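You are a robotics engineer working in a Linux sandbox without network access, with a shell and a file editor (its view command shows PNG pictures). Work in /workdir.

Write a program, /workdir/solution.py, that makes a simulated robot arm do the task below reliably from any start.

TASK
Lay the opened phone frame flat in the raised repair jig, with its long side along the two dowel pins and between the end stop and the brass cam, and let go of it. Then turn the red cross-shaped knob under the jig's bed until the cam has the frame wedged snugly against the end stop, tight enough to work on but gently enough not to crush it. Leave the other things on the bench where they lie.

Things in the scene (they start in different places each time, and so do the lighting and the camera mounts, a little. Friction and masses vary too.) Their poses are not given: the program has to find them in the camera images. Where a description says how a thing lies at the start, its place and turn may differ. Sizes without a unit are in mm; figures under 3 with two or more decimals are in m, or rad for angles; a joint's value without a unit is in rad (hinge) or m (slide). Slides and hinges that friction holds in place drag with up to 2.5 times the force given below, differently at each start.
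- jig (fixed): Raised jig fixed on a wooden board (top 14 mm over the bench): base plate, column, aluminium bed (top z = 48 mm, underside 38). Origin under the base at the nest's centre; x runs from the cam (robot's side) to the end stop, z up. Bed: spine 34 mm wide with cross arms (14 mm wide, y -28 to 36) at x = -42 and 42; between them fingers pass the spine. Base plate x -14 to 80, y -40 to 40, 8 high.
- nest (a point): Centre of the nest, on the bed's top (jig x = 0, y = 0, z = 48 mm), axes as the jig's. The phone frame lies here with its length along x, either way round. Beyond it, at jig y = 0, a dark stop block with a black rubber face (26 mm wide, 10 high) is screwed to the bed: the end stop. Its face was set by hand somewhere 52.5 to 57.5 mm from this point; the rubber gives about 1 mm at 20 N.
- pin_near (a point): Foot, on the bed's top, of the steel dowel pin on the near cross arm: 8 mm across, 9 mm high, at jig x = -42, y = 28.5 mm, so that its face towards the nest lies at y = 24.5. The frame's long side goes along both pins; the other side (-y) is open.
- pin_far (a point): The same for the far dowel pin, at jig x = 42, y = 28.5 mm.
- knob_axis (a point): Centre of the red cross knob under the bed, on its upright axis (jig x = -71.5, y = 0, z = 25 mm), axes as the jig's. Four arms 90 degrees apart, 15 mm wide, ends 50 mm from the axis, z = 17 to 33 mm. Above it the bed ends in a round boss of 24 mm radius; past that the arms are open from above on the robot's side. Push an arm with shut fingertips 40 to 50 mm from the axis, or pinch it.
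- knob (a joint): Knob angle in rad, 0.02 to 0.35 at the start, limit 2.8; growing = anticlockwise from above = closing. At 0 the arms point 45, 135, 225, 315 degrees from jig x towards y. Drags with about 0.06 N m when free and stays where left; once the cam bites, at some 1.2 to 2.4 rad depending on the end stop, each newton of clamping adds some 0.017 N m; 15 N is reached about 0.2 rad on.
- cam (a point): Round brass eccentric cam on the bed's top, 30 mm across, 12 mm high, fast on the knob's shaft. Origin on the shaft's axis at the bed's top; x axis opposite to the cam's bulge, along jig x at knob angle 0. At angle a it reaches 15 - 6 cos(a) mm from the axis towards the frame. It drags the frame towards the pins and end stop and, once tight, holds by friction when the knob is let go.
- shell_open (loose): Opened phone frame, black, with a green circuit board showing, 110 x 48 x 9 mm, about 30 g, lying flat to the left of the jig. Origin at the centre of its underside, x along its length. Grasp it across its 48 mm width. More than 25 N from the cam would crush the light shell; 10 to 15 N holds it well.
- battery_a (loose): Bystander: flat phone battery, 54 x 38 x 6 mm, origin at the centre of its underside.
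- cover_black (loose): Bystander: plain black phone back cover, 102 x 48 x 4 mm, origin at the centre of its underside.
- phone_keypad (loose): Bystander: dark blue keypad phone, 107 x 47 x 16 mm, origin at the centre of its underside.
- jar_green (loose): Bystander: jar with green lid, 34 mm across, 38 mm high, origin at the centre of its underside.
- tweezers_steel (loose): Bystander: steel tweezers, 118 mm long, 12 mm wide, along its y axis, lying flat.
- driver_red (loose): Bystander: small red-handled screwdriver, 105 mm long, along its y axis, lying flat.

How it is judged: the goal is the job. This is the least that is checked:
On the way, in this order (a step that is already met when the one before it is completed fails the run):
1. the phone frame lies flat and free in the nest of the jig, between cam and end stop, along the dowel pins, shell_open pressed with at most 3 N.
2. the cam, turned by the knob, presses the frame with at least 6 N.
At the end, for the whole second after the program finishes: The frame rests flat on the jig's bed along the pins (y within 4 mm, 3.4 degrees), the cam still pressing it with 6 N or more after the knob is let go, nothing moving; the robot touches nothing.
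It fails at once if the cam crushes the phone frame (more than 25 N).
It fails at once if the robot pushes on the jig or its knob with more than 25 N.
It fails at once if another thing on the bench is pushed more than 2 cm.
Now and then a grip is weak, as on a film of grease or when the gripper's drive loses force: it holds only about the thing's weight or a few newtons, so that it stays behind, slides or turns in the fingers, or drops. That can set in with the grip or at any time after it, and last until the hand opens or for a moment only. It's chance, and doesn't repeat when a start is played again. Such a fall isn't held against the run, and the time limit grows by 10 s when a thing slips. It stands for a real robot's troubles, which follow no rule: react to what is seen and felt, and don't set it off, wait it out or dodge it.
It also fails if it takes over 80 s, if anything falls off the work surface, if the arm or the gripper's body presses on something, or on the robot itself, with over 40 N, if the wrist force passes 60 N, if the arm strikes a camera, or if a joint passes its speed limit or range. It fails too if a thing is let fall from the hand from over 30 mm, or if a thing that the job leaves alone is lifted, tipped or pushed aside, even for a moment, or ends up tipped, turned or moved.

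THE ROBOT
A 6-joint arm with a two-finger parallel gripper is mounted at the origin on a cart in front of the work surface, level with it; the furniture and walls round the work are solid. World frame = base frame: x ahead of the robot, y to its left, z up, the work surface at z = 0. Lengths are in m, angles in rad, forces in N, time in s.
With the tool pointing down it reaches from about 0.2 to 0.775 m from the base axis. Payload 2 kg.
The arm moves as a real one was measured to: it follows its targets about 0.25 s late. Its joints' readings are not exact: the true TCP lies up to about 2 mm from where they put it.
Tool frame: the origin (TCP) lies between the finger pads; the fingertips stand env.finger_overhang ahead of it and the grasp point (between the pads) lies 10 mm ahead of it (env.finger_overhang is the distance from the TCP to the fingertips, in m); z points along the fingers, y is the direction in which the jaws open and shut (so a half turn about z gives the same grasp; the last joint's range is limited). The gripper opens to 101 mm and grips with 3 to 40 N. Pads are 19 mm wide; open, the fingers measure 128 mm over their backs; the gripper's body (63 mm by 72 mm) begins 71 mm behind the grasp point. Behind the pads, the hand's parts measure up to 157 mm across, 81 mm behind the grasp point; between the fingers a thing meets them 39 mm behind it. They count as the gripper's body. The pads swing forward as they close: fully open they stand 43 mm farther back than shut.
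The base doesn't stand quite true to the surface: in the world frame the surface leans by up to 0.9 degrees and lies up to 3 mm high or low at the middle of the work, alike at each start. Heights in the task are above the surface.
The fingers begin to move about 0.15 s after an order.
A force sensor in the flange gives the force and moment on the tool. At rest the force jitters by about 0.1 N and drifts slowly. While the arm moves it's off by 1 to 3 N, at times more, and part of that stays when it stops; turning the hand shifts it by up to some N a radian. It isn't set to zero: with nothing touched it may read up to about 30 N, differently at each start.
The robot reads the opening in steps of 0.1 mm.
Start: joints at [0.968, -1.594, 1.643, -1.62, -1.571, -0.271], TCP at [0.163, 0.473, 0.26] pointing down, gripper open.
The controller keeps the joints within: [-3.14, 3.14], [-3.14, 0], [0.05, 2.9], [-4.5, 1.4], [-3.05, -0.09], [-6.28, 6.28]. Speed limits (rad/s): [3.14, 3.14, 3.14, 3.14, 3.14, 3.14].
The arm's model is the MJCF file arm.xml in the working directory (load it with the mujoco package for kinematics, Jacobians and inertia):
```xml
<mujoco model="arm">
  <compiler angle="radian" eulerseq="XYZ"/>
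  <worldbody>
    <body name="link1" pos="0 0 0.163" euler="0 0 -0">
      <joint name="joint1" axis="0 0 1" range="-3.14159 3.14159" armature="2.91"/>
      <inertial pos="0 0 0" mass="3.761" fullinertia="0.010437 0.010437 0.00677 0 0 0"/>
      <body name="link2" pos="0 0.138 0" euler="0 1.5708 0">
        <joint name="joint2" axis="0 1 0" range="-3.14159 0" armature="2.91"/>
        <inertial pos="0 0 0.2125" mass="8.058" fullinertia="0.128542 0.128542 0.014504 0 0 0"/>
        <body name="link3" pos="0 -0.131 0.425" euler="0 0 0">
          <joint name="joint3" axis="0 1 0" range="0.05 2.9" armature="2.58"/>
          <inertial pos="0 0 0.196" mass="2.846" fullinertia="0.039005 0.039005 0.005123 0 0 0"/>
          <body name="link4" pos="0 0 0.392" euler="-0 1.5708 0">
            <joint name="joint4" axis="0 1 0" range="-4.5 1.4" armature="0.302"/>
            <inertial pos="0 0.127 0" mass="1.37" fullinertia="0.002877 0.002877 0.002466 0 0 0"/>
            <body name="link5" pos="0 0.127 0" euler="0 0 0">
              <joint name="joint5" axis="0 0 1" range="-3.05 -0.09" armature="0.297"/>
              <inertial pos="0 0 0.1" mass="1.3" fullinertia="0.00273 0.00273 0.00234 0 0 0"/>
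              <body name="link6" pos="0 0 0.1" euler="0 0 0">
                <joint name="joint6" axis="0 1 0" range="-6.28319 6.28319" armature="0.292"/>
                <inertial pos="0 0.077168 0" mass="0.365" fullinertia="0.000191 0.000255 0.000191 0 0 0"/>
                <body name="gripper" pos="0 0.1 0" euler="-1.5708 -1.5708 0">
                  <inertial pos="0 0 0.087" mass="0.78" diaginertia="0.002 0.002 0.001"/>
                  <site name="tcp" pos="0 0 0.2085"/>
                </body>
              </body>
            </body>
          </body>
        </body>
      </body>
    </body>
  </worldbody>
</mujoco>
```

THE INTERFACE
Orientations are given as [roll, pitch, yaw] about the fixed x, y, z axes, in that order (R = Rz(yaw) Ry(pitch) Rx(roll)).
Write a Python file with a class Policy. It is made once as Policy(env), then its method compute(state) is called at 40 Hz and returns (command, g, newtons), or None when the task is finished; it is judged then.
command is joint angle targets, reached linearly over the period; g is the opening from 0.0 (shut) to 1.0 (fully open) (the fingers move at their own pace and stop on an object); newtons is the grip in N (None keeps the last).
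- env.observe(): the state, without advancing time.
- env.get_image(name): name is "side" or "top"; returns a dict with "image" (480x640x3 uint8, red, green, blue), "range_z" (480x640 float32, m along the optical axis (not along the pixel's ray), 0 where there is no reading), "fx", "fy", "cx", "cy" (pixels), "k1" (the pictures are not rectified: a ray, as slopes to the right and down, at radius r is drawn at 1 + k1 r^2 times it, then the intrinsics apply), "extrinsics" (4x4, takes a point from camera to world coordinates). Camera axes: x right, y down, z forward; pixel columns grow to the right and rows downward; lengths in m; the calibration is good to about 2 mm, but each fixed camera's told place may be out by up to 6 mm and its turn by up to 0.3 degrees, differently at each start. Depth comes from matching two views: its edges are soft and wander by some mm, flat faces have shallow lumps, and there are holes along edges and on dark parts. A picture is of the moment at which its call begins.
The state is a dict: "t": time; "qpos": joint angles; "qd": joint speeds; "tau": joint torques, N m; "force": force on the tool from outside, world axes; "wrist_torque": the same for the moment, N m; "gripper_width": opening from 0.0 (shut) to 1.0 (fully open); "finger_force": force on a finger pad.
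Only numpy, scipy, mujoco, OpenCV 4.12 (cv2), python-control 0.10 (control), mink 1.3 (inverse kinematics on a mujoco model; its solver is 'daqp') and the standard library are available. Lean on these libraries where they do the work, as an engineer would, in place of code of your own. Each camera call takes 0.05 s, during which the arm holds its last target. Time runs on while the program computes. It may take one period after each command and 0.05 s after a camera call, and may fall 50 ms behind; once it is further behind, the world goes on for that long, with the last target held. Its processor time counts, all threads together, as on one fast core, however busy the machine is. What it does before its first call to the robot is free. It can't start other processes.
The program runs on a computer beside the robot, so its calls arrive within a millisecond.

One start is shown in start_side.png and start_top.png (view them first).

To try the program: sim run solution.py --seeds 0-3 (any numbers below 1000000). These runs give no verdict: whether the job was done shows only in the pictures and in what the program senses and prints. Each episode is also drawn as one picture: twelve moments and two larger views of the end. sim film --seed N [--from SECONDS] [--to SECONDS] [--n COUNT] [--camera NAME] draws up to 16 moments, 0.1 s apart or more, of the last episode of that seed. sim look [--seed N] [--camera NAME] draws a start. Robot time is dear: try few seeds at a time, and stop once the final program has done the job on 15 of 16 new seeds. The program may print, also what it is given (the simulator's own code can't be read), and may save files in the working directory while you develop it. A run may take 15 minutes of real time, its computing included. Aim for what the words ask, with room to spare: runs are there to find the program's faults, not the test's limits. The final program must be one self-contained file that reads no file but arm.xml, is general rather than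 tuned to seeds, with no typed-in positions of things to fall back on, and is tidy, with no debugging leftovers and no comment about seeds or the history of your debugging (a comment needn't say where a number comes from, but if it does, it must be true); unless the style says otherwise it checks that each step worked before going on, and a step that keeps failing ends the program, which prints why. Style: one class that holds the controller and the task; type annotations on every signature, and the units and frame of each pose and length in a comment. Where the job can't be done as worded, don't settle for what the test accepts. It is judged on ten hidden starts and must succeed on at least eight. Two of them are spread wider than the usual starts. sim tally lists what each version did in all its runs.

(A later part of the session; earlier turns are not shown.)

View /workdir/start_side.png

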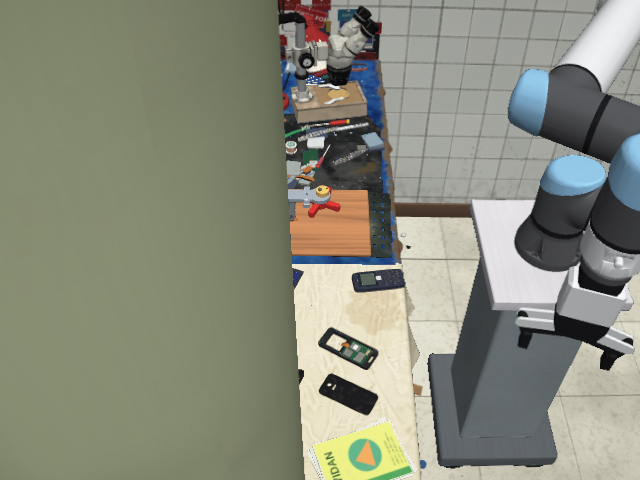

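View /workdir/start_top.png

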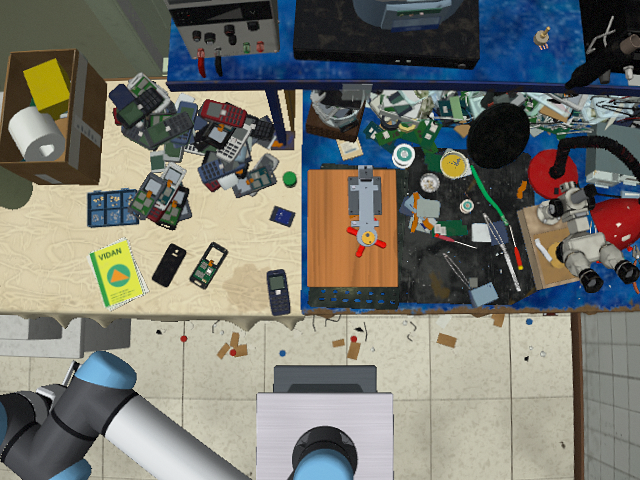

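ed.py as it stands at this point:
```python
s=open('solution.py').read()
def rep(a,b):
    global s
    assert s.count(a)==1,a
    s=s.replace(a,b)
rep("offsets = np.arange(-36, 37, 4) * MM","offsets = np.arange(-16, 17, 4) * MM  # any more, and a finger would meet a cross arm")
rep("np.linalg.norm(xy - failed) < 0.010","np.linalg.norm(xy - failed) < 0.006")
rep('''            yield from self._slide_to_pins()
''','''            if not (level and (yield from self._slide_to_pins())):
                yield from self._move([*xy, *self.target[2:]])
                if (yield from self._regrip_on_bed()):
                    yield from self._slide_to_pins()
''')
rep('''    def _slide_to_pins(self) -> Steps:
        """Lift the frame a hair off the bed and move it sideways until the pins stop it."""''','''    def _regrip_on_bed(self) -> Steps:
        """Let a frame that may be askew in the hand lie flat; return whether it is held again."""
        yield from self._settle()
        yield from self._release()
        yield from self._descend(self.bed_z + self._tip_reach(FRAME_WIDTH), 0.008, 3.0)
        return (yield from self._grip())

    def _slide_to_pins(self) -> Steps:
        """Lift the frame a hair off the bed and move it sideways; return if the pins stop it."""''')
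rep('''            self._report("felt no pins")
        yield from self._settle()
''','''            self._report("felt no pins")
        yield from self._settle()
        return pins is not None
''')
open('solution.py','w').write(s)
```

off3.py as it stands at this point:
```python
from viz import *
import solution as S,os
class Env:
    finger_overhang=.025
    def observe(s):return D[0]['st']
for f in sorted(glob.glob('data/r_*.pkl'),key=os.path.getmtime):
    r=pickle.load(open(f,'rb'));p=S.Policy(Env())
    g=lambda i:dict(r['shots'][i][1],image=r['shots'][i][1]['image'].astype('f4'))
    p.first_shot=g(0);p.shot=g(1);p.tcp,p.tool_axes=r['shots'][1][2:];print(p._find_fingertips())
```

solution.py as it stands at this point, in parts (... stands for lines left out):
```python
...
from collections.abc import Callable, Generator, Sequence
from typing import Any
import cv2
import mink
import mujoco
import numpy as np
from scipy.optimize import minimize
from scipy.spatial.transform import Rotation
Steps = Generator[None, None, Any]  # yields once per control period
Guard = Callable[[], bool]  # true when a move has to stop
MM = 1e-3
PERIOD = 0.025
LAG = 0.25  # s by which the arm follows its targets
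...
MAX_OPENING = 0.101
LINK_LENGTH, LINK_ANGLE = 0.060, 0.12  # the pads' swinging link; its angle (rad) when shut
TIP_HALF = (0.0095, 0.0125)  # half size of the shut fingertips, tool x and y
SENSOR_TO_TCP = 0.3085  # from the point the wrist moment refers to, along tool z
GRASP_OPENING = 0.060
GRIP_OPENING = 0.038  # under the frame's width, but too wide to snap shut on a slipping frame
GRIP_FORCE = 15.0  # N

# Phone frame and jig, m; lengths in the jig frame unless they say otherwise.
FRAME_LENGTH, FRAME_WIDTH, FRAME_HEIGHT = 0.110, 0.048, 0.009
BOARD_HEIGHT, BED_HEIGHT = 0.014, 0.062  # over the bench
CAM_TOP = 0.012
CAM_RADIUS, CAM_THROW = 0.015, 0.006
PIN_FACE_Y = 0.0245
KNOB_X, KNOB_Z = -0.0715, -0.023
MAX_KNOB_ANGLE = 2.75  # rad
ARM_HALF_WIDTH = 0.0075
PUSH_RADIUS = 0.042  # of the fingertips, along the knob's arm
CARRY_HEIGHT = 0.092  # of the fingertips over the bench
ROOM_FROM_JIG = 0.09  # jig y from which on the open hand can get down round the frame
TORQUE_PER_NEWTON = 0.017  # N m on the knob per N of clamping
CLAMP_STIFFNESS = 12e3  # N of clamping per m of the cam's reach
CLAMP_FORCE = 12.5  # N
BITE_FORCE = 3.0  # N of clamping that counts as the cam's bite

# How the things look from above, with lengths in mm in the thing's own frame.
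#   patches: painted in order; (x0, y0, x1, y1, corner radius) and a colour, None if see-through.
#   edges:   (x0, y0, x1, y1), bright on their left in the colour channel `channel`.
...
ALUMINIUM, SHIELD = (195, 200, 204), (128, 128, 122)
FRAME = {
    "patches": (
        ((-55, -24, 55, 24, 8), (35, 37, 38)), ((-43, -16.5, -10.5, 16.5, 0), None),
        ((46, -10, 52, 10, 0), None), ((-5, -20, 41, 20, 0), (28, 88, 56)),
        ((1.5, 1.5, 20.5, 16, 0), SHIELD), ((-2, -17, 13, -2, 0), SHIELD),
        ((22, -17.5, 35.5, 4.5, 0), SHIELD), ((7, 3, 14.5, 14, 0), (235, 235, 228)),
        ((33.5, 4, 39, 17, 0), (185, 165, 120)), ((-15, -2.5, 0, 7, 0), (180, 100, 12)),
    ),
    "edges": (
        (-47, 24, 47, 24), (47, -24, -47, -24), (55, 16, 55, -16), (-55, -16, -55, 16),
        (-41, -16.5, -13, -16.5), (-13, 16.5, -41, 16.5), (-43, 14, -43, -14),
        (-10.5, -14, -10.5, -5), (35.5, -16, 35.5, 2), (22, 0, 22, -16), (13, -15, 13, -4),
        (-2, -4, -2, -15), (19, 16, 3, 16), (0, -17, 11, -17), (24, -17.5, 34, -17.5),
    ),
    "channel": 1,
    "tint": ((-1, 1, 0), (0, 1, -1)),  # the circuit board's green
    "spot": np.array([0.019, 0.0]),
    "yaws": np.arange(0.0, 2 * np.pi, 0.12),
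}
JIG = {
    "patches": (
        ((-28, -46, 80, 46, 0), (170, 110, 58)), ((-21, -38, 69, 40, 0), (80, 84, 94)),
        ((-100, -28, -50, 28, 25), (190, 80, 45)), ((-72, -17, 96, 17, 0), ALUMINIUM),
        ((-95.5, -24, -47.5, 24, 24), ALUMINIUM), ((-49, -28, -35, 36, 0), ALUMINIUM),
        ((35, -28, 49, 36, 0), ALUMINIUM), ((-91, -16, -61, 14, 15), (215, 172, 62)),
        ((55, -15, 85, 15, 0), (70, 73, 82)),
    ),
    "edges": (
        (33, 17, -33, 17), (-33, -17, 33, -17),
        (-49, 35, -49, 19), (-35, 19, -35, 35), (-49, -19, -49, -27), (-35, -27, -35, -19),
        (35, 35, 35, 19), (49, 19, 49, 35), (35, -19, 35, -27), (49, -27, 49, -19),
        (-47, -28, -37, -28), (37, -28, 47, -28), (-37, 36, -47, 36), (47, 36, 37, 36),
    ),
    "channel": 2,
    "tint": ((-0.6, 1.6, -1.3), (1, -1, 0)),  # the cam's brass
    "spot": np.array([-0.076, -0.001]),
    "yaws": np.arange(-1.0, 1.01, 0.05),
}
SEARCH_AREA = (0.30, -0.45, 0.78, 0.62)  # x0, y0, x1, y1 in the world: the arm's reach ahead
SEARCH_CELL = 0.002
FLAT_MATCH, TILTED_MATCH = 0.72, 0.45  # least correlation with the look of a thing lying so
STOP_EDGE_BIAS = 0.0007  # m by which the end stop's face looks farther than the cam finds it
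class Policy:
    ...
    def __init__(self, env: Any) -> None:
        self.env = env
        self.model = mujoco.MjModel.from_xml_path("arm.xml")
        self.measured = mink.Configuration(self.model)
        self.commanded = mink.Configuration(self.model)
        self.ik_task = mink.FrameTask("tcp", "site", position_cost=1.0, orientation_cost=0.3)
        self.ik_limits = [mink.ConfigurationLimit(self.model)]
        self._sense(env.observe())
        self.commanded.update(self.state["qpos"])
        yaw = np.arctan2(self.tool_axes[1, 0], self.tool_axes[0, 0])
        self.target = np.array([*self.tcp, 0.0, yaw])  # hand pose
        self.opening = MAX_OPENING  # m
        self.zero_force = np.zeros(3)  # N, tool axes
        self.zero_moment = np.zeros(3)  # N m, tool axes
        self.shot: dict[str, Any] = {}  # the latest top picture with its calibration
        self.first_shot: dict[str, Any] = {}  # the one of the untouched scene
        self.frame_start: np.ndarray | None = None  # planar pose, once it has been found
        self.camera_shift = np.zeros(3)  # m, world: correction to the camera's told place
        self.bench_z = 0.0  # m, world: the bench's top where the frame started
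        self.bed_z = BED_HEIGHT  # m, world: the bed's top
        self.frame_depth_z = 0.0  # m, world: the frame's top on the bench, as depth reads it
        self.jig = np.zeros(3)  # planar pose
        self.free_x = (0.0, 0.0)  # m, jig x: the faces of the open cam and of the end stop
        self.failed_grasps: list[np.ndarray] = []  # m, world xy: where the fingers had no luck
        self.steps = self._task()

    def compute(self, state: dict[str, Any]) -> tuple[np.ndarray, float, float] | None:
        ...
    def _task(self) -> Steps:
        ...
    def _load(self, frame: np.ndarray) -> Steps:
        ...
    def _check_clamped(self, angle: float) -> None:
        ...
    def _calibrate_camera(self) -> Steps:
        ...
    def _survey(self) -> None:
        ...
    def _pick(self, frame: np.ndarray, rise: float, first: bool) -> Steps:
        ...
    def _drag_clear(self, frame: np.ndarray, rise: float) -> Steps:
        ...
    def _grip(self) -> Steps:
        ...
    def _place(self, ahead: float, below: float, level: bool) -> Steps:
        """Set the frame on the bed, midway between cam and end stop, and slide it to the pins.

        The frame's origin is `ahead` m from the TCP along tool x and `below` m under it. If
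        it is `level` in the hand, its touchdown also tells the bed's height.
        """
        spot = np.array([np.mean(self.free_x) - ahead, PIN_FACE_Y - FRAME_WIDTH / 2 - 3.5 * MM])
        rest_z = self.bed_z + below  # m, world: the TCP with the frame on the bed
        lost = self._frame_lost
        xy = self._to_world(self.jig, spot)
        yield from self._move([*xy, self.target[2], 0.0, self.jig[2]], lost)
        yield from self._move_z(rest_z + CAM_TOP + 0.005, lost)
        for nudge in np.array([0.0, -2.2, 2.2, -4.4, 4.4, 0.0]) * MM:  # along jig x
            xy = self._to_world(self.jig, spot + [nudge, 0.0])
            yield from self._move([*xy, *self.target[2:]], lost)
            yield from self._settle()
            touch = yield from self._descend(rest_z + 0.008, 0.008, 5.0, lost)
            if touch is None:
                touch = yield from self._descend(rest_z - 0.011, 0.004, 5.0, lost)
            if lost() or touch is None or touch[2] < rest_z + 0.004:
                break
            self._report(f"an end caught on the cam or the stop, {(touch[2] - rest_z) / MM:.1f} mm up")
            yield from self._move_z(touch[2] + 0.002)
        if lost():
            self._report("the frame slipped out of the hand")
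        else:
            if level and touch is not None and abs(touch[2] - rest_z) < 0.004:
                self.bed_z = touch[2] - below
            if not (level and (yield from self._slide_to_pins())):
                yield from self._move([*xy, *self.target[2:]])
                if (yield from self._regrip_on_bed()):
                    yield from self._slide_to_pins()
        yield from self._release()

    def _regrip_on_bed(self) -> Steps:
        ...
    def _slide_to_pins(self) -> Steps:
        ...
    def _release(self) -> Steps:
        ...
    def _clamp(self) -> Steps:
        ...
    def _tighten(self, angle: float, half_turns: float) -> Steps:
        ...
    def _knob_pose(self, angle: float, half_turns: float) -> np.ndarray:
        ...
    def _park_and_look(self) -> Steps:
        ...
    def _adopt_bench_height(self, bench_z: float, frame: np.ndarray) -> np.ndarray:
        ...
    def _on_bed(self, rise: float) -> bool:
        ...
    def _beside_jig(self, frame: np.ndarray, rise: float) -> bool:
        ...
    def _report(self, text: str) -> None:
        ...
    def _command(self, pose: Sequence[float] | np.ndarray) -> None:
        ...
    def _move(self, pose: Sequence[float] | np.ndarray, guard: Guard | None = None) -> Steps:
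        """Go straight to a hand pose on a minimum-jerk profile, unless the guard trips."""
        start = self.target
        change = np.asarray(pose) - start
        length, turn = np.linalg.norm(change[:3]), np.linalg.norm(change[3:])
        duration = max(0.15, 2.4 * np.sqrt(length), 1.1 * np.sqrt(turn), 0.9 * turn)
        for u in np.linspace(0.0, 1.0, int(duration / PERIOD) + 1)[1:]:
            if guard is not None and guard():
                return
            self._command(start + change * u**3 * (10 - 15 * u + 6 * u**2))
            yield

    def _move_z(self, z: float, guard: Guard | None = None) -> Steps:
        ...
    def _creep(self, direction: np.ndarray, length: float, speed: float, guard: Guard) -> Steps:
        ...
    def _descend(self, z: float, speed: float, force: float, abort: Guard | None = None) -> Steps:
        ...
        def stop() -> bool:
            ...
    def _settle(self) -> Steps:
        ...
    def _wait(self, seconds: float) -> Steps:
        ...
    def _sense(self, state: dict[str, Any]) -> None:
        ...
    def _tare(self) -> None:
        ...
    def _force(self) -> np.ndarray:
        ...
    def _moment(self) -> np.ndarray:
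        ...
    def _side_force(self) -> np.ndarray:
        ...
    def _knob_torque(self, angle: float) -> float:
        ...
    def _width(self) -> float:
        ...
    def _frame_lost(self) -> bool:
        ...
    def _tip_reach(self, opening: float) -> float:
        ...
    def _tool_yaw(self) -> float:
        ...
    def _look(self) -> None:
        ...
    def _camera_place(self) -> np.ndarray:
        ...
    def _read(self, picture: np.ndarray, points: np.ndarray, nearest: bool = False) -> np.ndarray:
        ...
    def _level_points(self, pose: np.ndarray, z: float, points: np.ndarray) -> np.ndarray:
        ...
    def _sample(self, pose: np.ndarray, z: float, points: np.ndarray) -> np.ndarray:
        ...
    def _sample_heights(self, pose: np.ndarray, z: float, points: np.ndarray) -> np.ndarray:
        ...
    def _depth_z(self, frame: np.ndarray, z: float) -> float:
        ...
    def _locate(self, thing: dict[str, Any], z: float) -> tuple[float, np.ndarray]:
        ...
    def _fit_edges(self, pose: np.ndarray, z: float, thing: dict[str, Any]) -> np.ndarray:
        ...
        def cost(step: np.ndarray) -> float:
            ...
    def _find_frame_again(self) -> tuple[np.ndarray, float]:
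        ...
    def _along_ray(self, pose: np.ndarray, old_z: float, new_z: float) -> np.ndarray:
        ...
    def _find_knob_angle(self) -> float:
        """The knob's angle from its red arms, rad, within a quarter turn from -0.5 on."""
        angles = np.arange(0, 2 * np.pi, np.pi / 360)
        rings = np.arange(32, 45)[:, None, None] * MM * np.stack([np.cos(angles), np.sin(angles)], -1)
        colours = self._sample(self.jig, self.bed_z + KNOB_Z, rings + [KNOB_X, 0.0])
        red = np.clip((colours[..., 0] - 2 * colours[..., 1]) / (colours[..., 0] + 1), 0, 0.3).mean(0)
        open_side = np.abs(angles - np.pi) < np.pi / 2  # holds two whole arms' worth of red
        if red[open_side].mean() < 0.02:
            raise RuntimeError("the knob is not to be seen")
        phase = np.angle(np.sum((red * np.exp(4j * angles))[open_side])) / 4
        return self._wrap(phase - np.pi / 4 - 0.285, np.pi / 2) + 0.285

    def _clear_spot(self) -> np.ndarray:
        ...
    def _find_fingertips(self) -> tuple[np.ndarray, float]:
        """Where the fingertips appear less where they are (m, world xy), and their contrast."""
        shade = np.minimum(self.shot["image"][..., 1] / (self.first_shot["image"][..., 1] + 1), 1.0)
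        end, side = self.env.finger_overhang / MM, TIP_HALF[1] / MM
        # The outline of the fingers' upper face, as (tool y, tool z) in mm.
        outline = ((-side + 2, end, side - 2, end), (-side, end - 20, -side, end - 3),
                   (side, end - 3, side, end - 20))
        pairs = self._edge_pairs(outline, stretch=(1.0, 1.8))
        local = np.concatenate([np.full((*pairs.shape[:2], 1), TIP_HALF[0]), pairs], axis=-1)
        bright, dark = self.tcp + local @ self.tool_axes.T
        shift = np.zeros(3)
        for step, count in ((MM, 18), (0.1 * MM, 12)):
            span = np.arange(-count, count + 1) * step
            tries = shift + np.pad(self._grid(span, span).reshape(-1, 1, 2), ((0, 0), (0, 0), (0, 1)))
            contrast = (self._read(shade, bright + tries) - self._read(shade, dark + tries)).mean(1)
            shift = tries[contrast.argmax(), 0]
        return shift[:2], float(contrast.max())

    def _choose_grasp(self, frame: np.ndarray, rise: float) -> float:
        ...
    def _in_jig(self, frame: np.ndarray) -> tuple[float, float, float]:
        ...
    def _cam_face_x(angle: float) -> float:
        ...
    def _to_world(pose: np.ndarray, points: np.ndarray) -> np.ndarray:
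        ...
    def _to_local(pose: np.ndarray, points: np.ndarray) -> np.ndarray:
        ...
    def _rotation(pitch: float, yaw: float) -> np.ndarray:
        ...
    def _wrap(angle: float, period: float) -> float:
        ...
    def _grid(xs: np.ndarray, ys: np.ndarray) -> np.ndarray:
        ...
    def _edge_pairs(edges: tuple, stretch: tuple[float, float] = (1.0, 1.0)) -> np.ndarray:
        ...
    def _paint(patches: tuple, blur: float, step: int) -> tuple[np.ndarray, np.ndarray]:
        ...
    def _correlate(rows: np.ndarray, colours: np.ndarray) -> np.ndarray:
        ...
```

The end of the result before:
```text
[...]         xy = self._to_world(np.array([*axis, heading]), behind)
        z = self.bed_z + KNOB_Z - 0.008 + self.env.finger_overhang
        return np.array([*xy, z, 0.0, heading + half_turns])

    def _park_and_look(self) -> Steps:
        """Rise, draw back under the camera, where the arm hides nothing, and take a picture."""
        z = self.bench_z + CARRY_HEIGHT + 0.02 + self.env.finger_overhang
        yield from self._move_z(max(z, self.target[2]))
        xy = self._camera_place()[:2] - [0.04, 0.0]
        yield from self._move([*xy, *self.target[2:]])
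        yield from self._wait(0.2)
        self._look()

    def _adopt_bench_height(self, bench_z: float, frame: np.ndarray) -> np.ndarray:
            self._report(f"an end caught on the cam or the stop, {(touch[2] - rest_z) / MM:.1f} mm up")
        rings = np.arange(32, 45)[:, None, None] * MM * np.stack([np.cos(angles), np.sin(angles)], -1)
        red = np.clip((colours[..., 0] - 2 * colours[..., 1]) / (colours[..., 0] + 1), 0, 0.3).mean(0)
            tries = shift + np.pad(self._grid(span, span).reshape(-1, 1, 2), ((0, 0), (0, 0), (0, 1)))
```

```bash
cd /workdir; cat > ed.py <<'E'
s=open('solution.py').read()
def rep(a,b):
    global s
    assert s.count(a)==1,a
    s=s.replace(a,b)
rep("""        yaw = np.arctan2(self.tool_axes[1, 0], self.tool_axes[0, 0])
        self.target = np.array([*self.tcp, 0.0, yaw])""","""        self.target = np.array([*self.tcp, 0.0, self._tool_yaw()])""")
rep("1.1 * np.sqrt(turn), 0.9 * turn","1.2 * np.sqrt(turn), 1.15 * turn")
rep("an end caught on the cam or the stop, {(touch[2] - rest_z) / MM:.1f} mm up","the frame caught {(touch[2] - rest_z) / MM:.1f} mm over the bed")
rep("""        rings = np.arange(32, 45)[:, None, None] * MM * np.stack([np.cos(angles), np.sin(angles)], -1)
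""","""        circle = np.stack([np.cos(angles), np.sin(angles)], axis=-1)
        rings = np.arange(32, 45)[:, None, None] * MM * circle  # m, round the knob's axis
""")
rep("""        red = np.clip((colours[..., 0] - 2 * colours[..., 1]) / (colours[..., 0] + 1), 0, 0.3).mean(0)
""","""        redness = (colours[..., 0] - 2 * colours[..., 1]) / (colours[..., 0] + 1)
        red = np.clip(redness, 0, 0.3).mean(axis=0)
""")
rep("""            tries = shift + np.pad(self._grid(span, span).reshape(-1, 1, 2), ((0, 0), (0, 0), (0, 1)))
""","""            tries = self._level_points(shift, 0.0, self._grid(span, span).reshape(-1, 1, 2))
""")
rep("CLAMP_STIFFNESS = 12e3  # N of clamping per m of the cam's reach","CLAMP_STIFFNESS = 12e3  # N of clamping per m of the cam's advance")
rep("# Phone frame and jig, m; lengths","# Phone frame and jig, m; places")
open('solution.py','w').write(s)
E
python ed.py; python off3.py | head -2; sim run solution.py --seeds 100-107
```

```text
(array([0.0047, 0.0003]), 0.6383854150772095)
(array([-0.0015,  0.    ]), 0.5130777359008789)
seed 100: ran (40.17 s, 0.77 s of it while the program computed)
  peaks (forces smoothed over 0.04 s; joint_speed as a share of its limit): {'wrist_N': 14.24, 'joint_speed': 0.59}
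  printed:
      2.3 s  camera shifted by [1.4 9.1] mm
      2.3 s  jig at [ 0.494 -0.039 -0.18 ], end stop at 56.7 mm
      9.0 s  gripped 47.7 mm with 3.4 N
     10.1 s  gripped 47.3 mm with 14.6 N
     20.4 s  frame at jig x -2.3, y 0.1 mm, 0.3 deg, 63 mm over the bench
     35.9 s  knob at 2.41 rad; clamping 13.6 N by torque, 11.8 N by advance
     38.8 s  frame -0.5 mm from the end stop, at y 0.7 mm, -0.2 deg; knob -0.02 rad back
     38.8 s  done
seed 101: ran (36.15 s, 0.92 s of it while the program computed)
  peaks (forces smoothed over 0.04 s; joint_speed as a share of its limit): {'wrist_N': 13.88, 'joint_speed': 0.55}
  printed:
      2.3 s  camera shifted by [0.3 0.4] mm
      2.3 s  jig at [ 0.558 -0.091  0.038], end stop at 53.6 mm
      8.7 s  gripped 47.3 mm with 14.4 N
     19.2 s  frame at jig x -4.6, y 0.8 mm, 0.1 deg, 63 mm over the bench
     31.8 s  knob at 1.78 rad; clamping 12.2 N by torque, 12.8 N by advance
     34.8 s  frame -0.8 mm from the end stop, at y 0.9 mm, 0.1 deg; knob -0.03 rad back
     34.8 s  done
seed 102: ran (37.56 s, 0.71 s of it while the program computed)
  peaks (forces smoothed over 0.04 s; joint_speed as a share of its limit): {'wrist_N': 14.93, 'joint_speed': 0.48}
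  printed:
      2.3 s  camera shifted by [-6.7 -5. ] mm
      2.3 s  jig at [ 0.577 -0.01  -0.079], end stop at 55.7 mm
      8.4 s  gripped 47.3 mm with 14.6 N
     18.9 s  frame at jig x -3.2, y 0.4 mm, -0.4 deg, 63 mm over the bench
     33.3 s  knob at 2.12 rad; clamping 11.9 N by torque, 13.3 N by advance
     36.2 s  frame -0.2 mm from the end stop, at y 0.6 mm, -0.3 deg; knob -0.04 rad back
     36.2 s  done
seed 103: ran (38.7 s, 0.9 s of it while the program computed)
  peaks (forces smoothed over 0.04 s; joint_speed as a share of its limit): {'wrist_N': 14.12, 'joint_speed': 0.5}
  printed:
      2.2 s  camera shifted by [  0.2 -10.9] mm
      2.2 s  jig at [ 0.493 -0.106  0.148], end stop at 56.2 mm
      8.6 s  gripped 47.3 mm with 14.4 N
     18.9 s  frame at jig x -2.0, y 0.6 mm, 0.0 deg, 63 mm over the bench
     34.5 s  knob at 2.31 rad; clamping 11.3 N by torque, 14.1 N by advance
     37.4 s  frame -0.9 mm from the end stop, at y 1.0 mm, 0.0 deg; knob -0.05 rad back
     37.4 s  done
seed 104: ran (35.13 s, 0.46 s of it while the program computed)
  peaks (forces smoothed over 0.04 s; joint_speed as a share of its limit): {'wrist_N': 15.68, 'joint_speed': 0.49}
  printed:
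      2.2 s  camera shifted by [ 7.  -0.8] mm
      2.2 s  jig at [ 0.52  -0.066 -0.147], end stop at 54.0 mm
      8.5 s  gripped 47.2 mm with 15.1 N
     18.2 s  frame at jig x -3.5, y 0.2 mm, 0.4 deg, 64 mm over the bench
     31.0 s  knob at 1.84 rad; clamping 12.3 N by torque, 12.7 N by advance
     33.8 s  frame -0.5 mm from the end stop, at y 0.7 mm, 0.0 deg; knob -0.02 rad back
     33.8 s  done
seed 105: ran (35.83 s, 0.76 s of it while the program computed)
  peaks (forces smoothed over 0.04 s; joint_speed as a share of its limit): {'wrist_N': 13.9, 'joint_speed': 0.48}
  printed:
      2.2 s  camera shifted by [-5.6 -7.2] mm
      2.2 s  jig at [ 0.526 -0.088 -0.013], end stop at 54.4 mm
      8.4 s  gripped 47.2 mm with 14.8 N
     18.8 s  frame at jig x -4.9, y 0.4 mm, 0.4 deg, 63 mm over the bench
     31.6 s  knob at 1.90 rad; clamping 13.7 N by torque, 11.6 N by advance
     34.5 s  frame -0.4 mm from the end stop, at y 0.8 mm, 0.7 deg; knob 0.01 rad back
     34.5 s  done
seed 106: ran (40.36 s, 0.88 s of it while the program computed)
  peaks (forces smoothed over 0.04 s; joint_speed as a share of its limit): {'wrist_N': 12.05, 'joint_speed': 0.55}
  printed:
      2.4 s  camera shifted by [0.6 4.8] mm
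      2.4 s  jig at [ 0.571 -0.023 -0.01 ], end stop at 57.5 mm
      9.2 s  gripped 47.2 mm with 14.9 N
     19.2 s  frame at jig x -2.5, y 0.1 mm, 0.7 deg, 64 mm over the bench
     36.0 s  knob at 2.46 rad; clamping 12.0 N by torque, 13.4 N by advance
     39.0 s  frame -1.1 mm from the end stop, at y 0.6 mm, 0.0 deg; knob -0.01 rad back
     39.0 s  done
seed 107: ran (35.88 s, 0.55 s of it while the program computed)
  peaks (forces smoothed over 0.04 s; joint_speed as a share of its limit): {'wrist_N': 13.78, 'joint_speed': 0.5}
  printed:
      2.2 s  camera shifted by [3.9 5.6] mm
      2.2 s  jig at [ 0.584 -0.092  0.098], end stop at 54.6 mm
      8.2 s  gripped 47.3 mm with 14.2 N
     18.7 s  frame at jig x -3.9, y 0.5 mm, -0.1 deg, 62 mm over the bench
     31.5 s  knob at 1.92 rad; clamping 13.9 N by torque, 11.6 N by advance
     34.5 s  frame -1.0 mm from the end stop, at y 0.6 mm, -0.2 deg; knob -0.02 rad back
     34.5 s  done
seed 100 drawn, picture: /workdir/pics/film_39_100.png
seed 101 drawn, picture: /workdir/pics/film_39_101.png
seed 102 drawn, picture: /workdir/pics/film_39_102.png
seed 103 drawn, picture: /workdir/pics/film_39_103.png
seed 104 drawn, picture: /workdir/pics/film_39_104.png
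seed 105 drawn, picture: /workdir/pics/film_39_105.png
seed 106 drawn, picture: /workdir/pics/film_39_106.png
seed 107 drawn, picture: /workdir/pics/film_39_107.png
8 run
```

```bash
cd /workdir; sim run solution.py --seeds 108-115 | grep -v "camera shifted\|printed:"; python - <<'E'
import glob,cv2,numpy as np
ims=[]
for s in range(100,116):
    im=cv2.imread(sorted(glob.glob(f'pics/film_*_{s}.png'))[-1])[675:,:600][140:320,130:410]
    im=cv2.resize(im,None,fx=1.75,fy=1.75,interpolation=cv2.INTER_CUBIC);cv2.putText(im,str(s),(5,25),0,.8,(0,0,255),2);ims.append(im)
cv2.imwrite('a.png',np.vstack([np.hstack(ims[i:i+4]) for i in range(0,16,4)]))
E
```

View /workdir/a.png

```text
seed 108: ran (36.23 s, 1.15 s of it while the program computed)
  peaks (forces smoothed over 0.04 s; joint_speed as a share of its limit): {'wrist_N': 13.83, 'joint_speed': 0.59}
      2.3 s  jig at [ 0.566 -0.027 -0.06 ], end stop at 53.5 mm
      9.2 s  gripped 47.2 mm with 15.1 N
     19.9 s  frame at jig x -4.1, y 0.3 mm, -0.1 deg, 62 mm over the bench
     31.9 s  knob at 1.73 rad; clamping 12.7 N by torque, 12.6 N by advance
     34.8 s  frame -0.1 mm from the end stop, at y 0.5 mm, -0.2 deg; knob -0.01 rad back
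     34.8 s  done
seed 109: ran (38.26 s, 0.83 s of it while the program computed)
  peaks (forces smoothed over 0.04 s; joint_speed as a share of its limit): {'wrist_N': 11.03, 'joint_speed': 0.74}
      2.4 s  jig at [ 0.5   -0.096 -0.06 ], end stop at 55.2 mm
      9.8 s  gripped 47.2 mm with 15.1 N
     20.1 s  frame at jig x -2.4, y 0.1 mm, 0.1 deg, 64 mm over the bench
     34.0 s  knob at 2.02 rad; clamping 11.3 N by torque, 14.2 N by advance
     36.9 s  frame -0.2 mm from the end stop, at y 0.8 mm, -0.7 deg; knob -0.06 rad back
     36.9 s  done
seed 110: ran (36.44 s, 0.99 s of it while the program computed)
  peaks (forces smoothed over 0.04 s; joint_speed as a share of its limit): {'wrist_N': 11.69, 'joint_speed': 0.73}
      2.4 s  jig at [ 0.541 -0.082  0.011], end stop at 53.1 mm
     10.0 s  gripped 47.3 mm with 14.4 N
     20.2 s  frame at jig x -4.0, y -0.5 mm, -0.0 deg, 63 mm over the bench
     32.2 s  knob at 1.72 rad; clamping 13.0 N by torque, 12.4 N by advance
     35.1 s  frame -0.7 mm from the end stop, at y -0.3 mm, -0.3 deg; knob -0.01 rad back
     35.1 s  done
seed 111: ran (38.02 s, 1.27 s of it while the program computed)
  peaks (forces smoothed over 0.04 s; joint_speed as a share of its limit): {'wrist_N': 14.88, 'joint_speed': 0.5}
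      2.4 s  jig at [ 0.557 -0.027  0.061], end stop at 56.5 mm
      8.9 s  gripped 47.3 mm with 14.6 N
     19.3 s  frame at jig x -3.8, y 0.6 mm, 0.0 deg, 63 mm over the bench
     33.8 s  knob at 2.23 rad; clamping 12.7 N by torque, 12.5 N by advance
     36.7 s  frame -0.6 mm from the end stop, at y 0.8 mm, 0.0 deg; knob 0.01 rad back
     36.7 s  done
seed 112: ran (34.78 s, 0.53 s of it while the program computed)
  peaks (forces smoothed over 0.04 s; joint_speed as a share of its limit): {'wrist_N': 12.16, 'joint_speed': 0.51}
      2.2 s  jig at [ 0.568 -0.031 -0.188], end stop at 53.1 mm
      8.1 s  gripped 47.2 mm with 15.1 N
     18.6 s  frame at jig x -4.4, y 0.3 mm, -0.0 deg, 63 mm over the bench
     30.5 s  knob at 1.60 rad; clamping 12.0 N by torque, 13.2 N by advance
     33.4 s  frame -0.2 mm from the end stop, at y 0.7 mm, -0.4 deg; knob -0.03 rad back
     33.4 s  done
seed 113: ran (36.8 s, 0.53 s of it while the program computed)
  peaks (forces smoothed over 0.04 s; joint_speed as a share of its limit): {'wrist_N': 11.84, 'joint_speed': 0.49}
      2.3 s  jig at [ 0.561 -0.087  0.046], end stop at 55.1 mm
      8.3 s  gripped 47.2 mm with 15.0 N
     18.9 s  frame at jig x -4.7, y 0.7 mm, -0.4 deg, 63 mm over the bench
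     32.5 s  knob at 1.93 rad; clamping 12.0 N by torque, 13.4 N by advance
     35.5 s  frame -0.9 mm from the end stop, at y 0.7 mm, -0.5 deg; knob 0.00 rad back
     35.5 s  done
seed 114: ran (37.34 s, 0.39 s of it while the program computed)
  peaks (forces smoothed over 0.04 s; joint_speed as a share of its limit): {'wrist_N': 12.25, 'joint_speed': 0.52}
      2.2 s  jig at [ 0.571 -0.029  0.083], end stop at 55.2 mm
      8.1 s  gripped 47.6 mm with 6.2 N
      9.2 s  gripped 47.3 mm with 14.6 N
     19.3 s  frame at jig x -3.0, y 0.4 mm, 0.3 deg, 64 mm over the bench
     33.1 s  knob at 2.03 rad; clamping 12.7 N by torque, 12.7 N by advance
     36.0 s  frame -0.2 mm from the end stop, at y 0.9 mm, -0.1 deg; knob -0.04 rad back
     36.0 s  done
seed 115: ran (34.31 s, 0.73 s of it while the program computed)
  peaks (forces smoothed over 0.04 s; joint_speed as a share of its limit): {'wrist_N': 14.59, 'joint_speed': 0.49}
      2.2 s  jig at [ 0.519 -0.086  0.13 ], end stop at 52.1 mm
      8.3 s  gripped 47.3 mm with 14.3 N
     18.7 s  frame at jig x -5.4, y 0.2 mm, -0.0 deg, 63 mm over the bench
     30.1 s  knob at 1.55 rad; clamping 12.1 N by torque, 13.3 N by advance
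     33.0 s  frame -1.0 mm from the end stop, at y 0.6 mm, -0.1 deg; knob 0.02 rad back
     33.0 s  done
seed 108 drawn, picture: /workdir/pics/film_47_108.png
seed 109 drawn, picture: /workdir/pics/film_47_109.png
seed 110 drawn, picture: /workdir/pics/film_47_110.png
seed 111 drawn, picture: /workdir/pics/film_47_111.png
seed 112 drawn, picture: /workdir/pics/film_47_112.png
seed 113 drawn, picture: /workdir/pics/film_47_113.png
seed 114 drawn, picture: /workdir/pics/film_47_114.png
seed 115 drawn, picture: /workdir/pics/film_47_115.png
8 run
```

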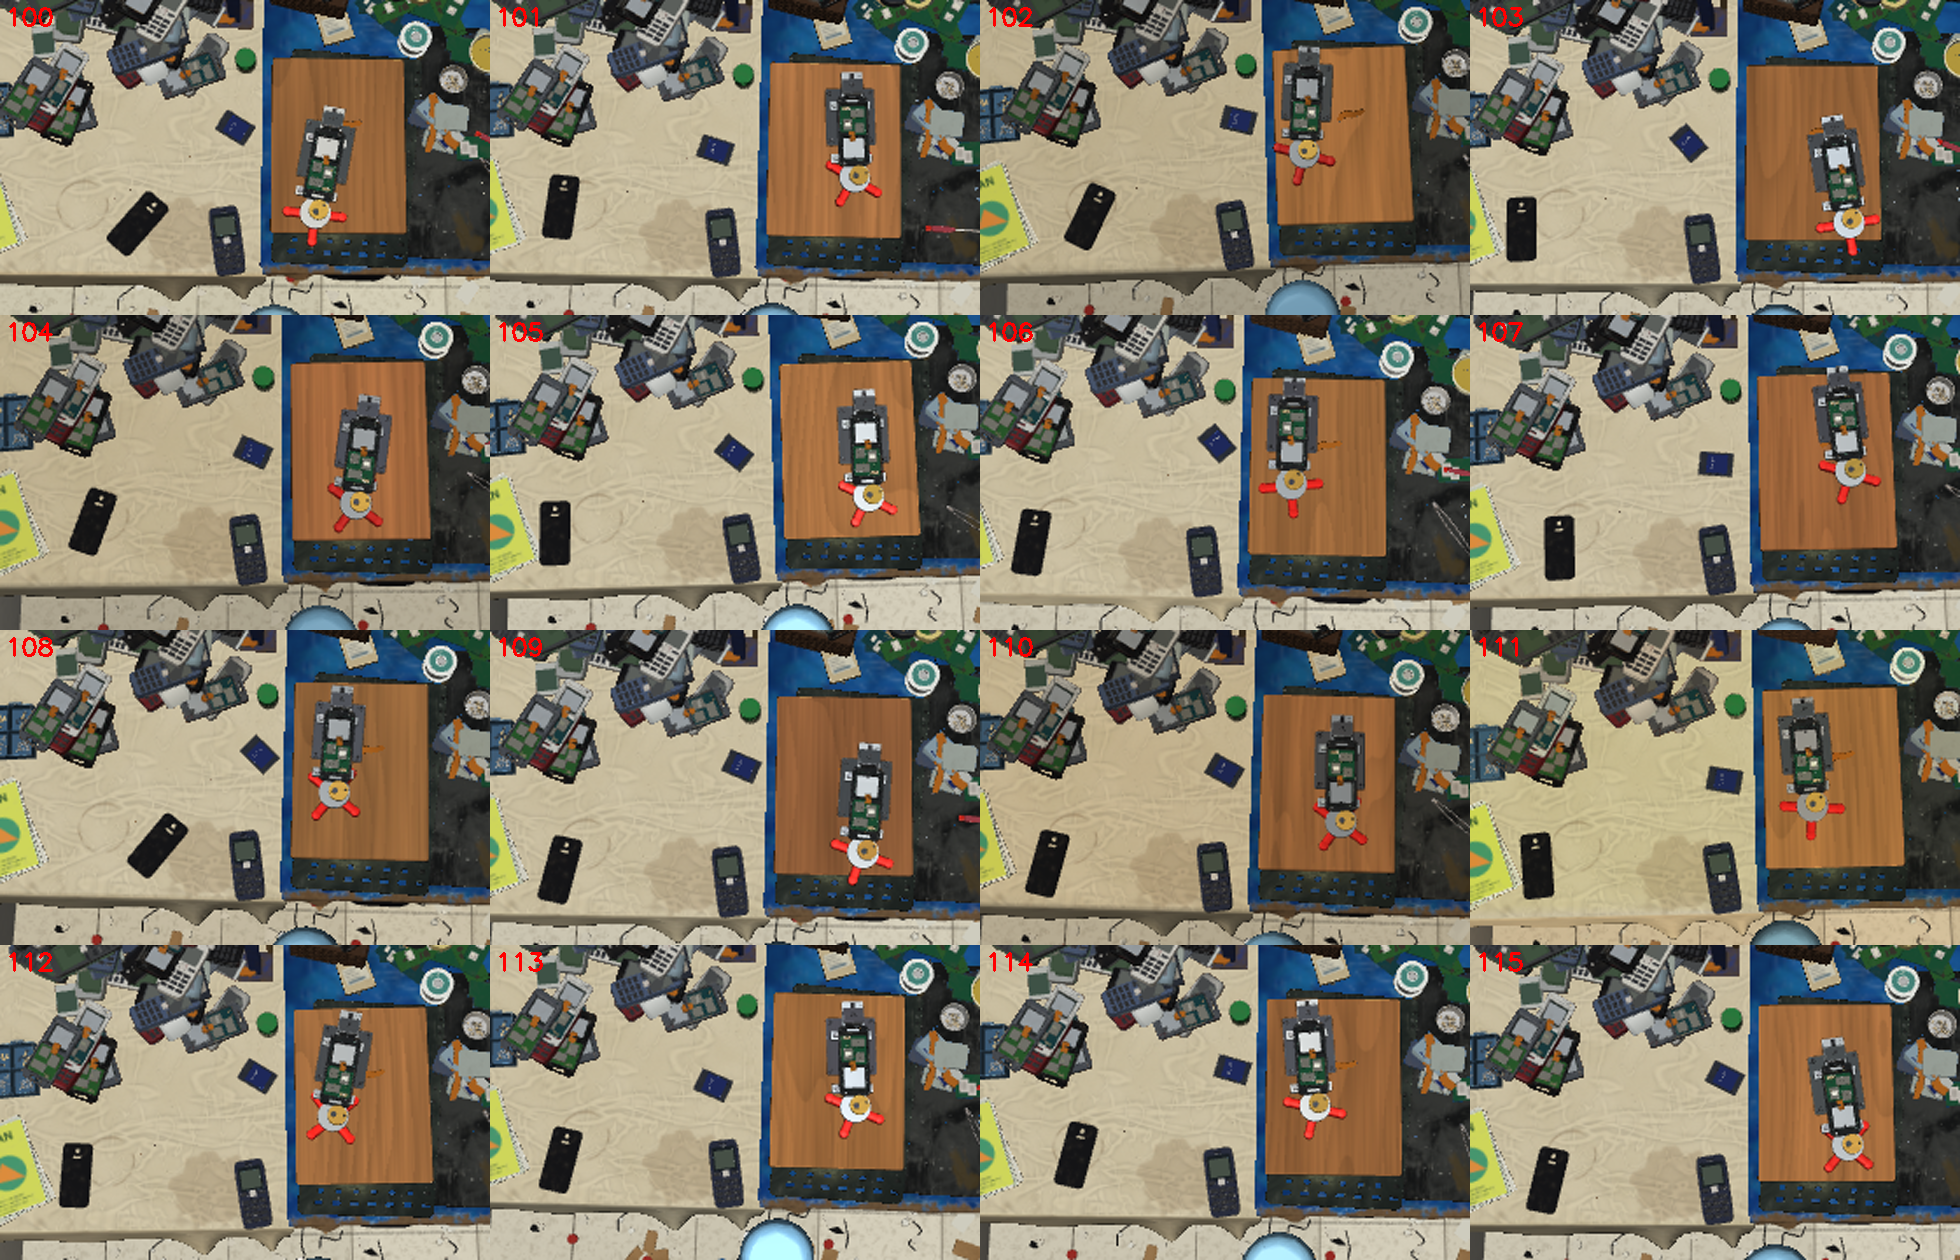

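```bash
cd /workdir; grep -n -i "seed\|DBG\|pickle\|open(" solution.py; python - <<'E'
import ast
t=ast.parse(open('solution.py').read());src=open('solution.py').read()
for n in ast.walk(t):
    if isinstance(n,ast.FunctionDef):
        if n.returns is None or any(a.annotation is None and a.arg!='self' for a in n.args.args):print('untyped',n.name)
        if src.count(n.name)<2:print('unused',n.name)
    if isinstance(n,ast.Name) and n.id.isupper() and src.count(n.id)<2:print('unused',n.id)
E
mkdir -p dev && mv base.txt cap.py d[A-D].py dev.py e1.py ed.py inj.txt kn.py off*.py p3.py pl*.py pr.py t5.py tail.txt v2.py v3.py viz.py a.png b.png data dev/; wc -l solution.py; sim tally | tail -30
```

```text
unused __init__
unused compute
822 solution.py
versions 1-3: 13 runs
version 4, dev.py: 8 runs, on seeds 0-7; peak wrist force 19 N, highest fall 0 mm, largest shift of a thing to be left alone 0 mm
version 5, dA.py: 1 runs, on seeds 4; peak wrist force 15 N, highest fall 1 mm, largest shift of a thing to be left alone 0 mm
version 6, dB.py: 1 runs, on seeds 1; peak wrist force 18 N, highest fall 2 mm, largest shift of a thing to be left alone 0 mm
version 7, dC.py: 1 runs, on seeds 3; peak wrist force 12 N, highest fall 0 mm, largest shift of a thing to be left alone 0 mm
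version 8, dD.py: 1 runs, on seeds 5; peak wrist force 11 N, highest fall 0 mm, largest shift of a thing to be left alone 0 mm
version 9, dB.py: 1 runs, on seeds 1; peak wrist force 14 N, highest fall 2 mm, largest shift of a thing to be left alone 0 mm
version 10, dD.py: 1 runs, on seeds 5; peak wrist force 11 N, highest fall 0 mm, largest shift of a thing to be left alone 0 mm
version 11, dB.py: 1 runs, on seeds 1; peak wrist force 20 N, highest fall 10 mm, largest shift of a thing to be left alone 0 mm
version 12, dC.py: 1 runs, on seeds 2; peak wrist force 13 N, highest fall 1 mm, largest shift of a thing to be left alone 0 mm
version 13, dC.py: 1 runs, on seeds 2; peak wrist force 13 N, highest fall 0 mm, largest shift of a thing to be left alone 0 mm
version 14, dC.py: 1 runs, on seeds 2; peak wrist force 13 N, highest fall 1 mm, largest shift of a thing to be left alone 0 mm
version 15, solution.py as it stands: 16 runs, on seeds 100-115; peak wrist force 16 N, highest fall 0 mm, largest shift of a thing to be left alone 0 mm
```

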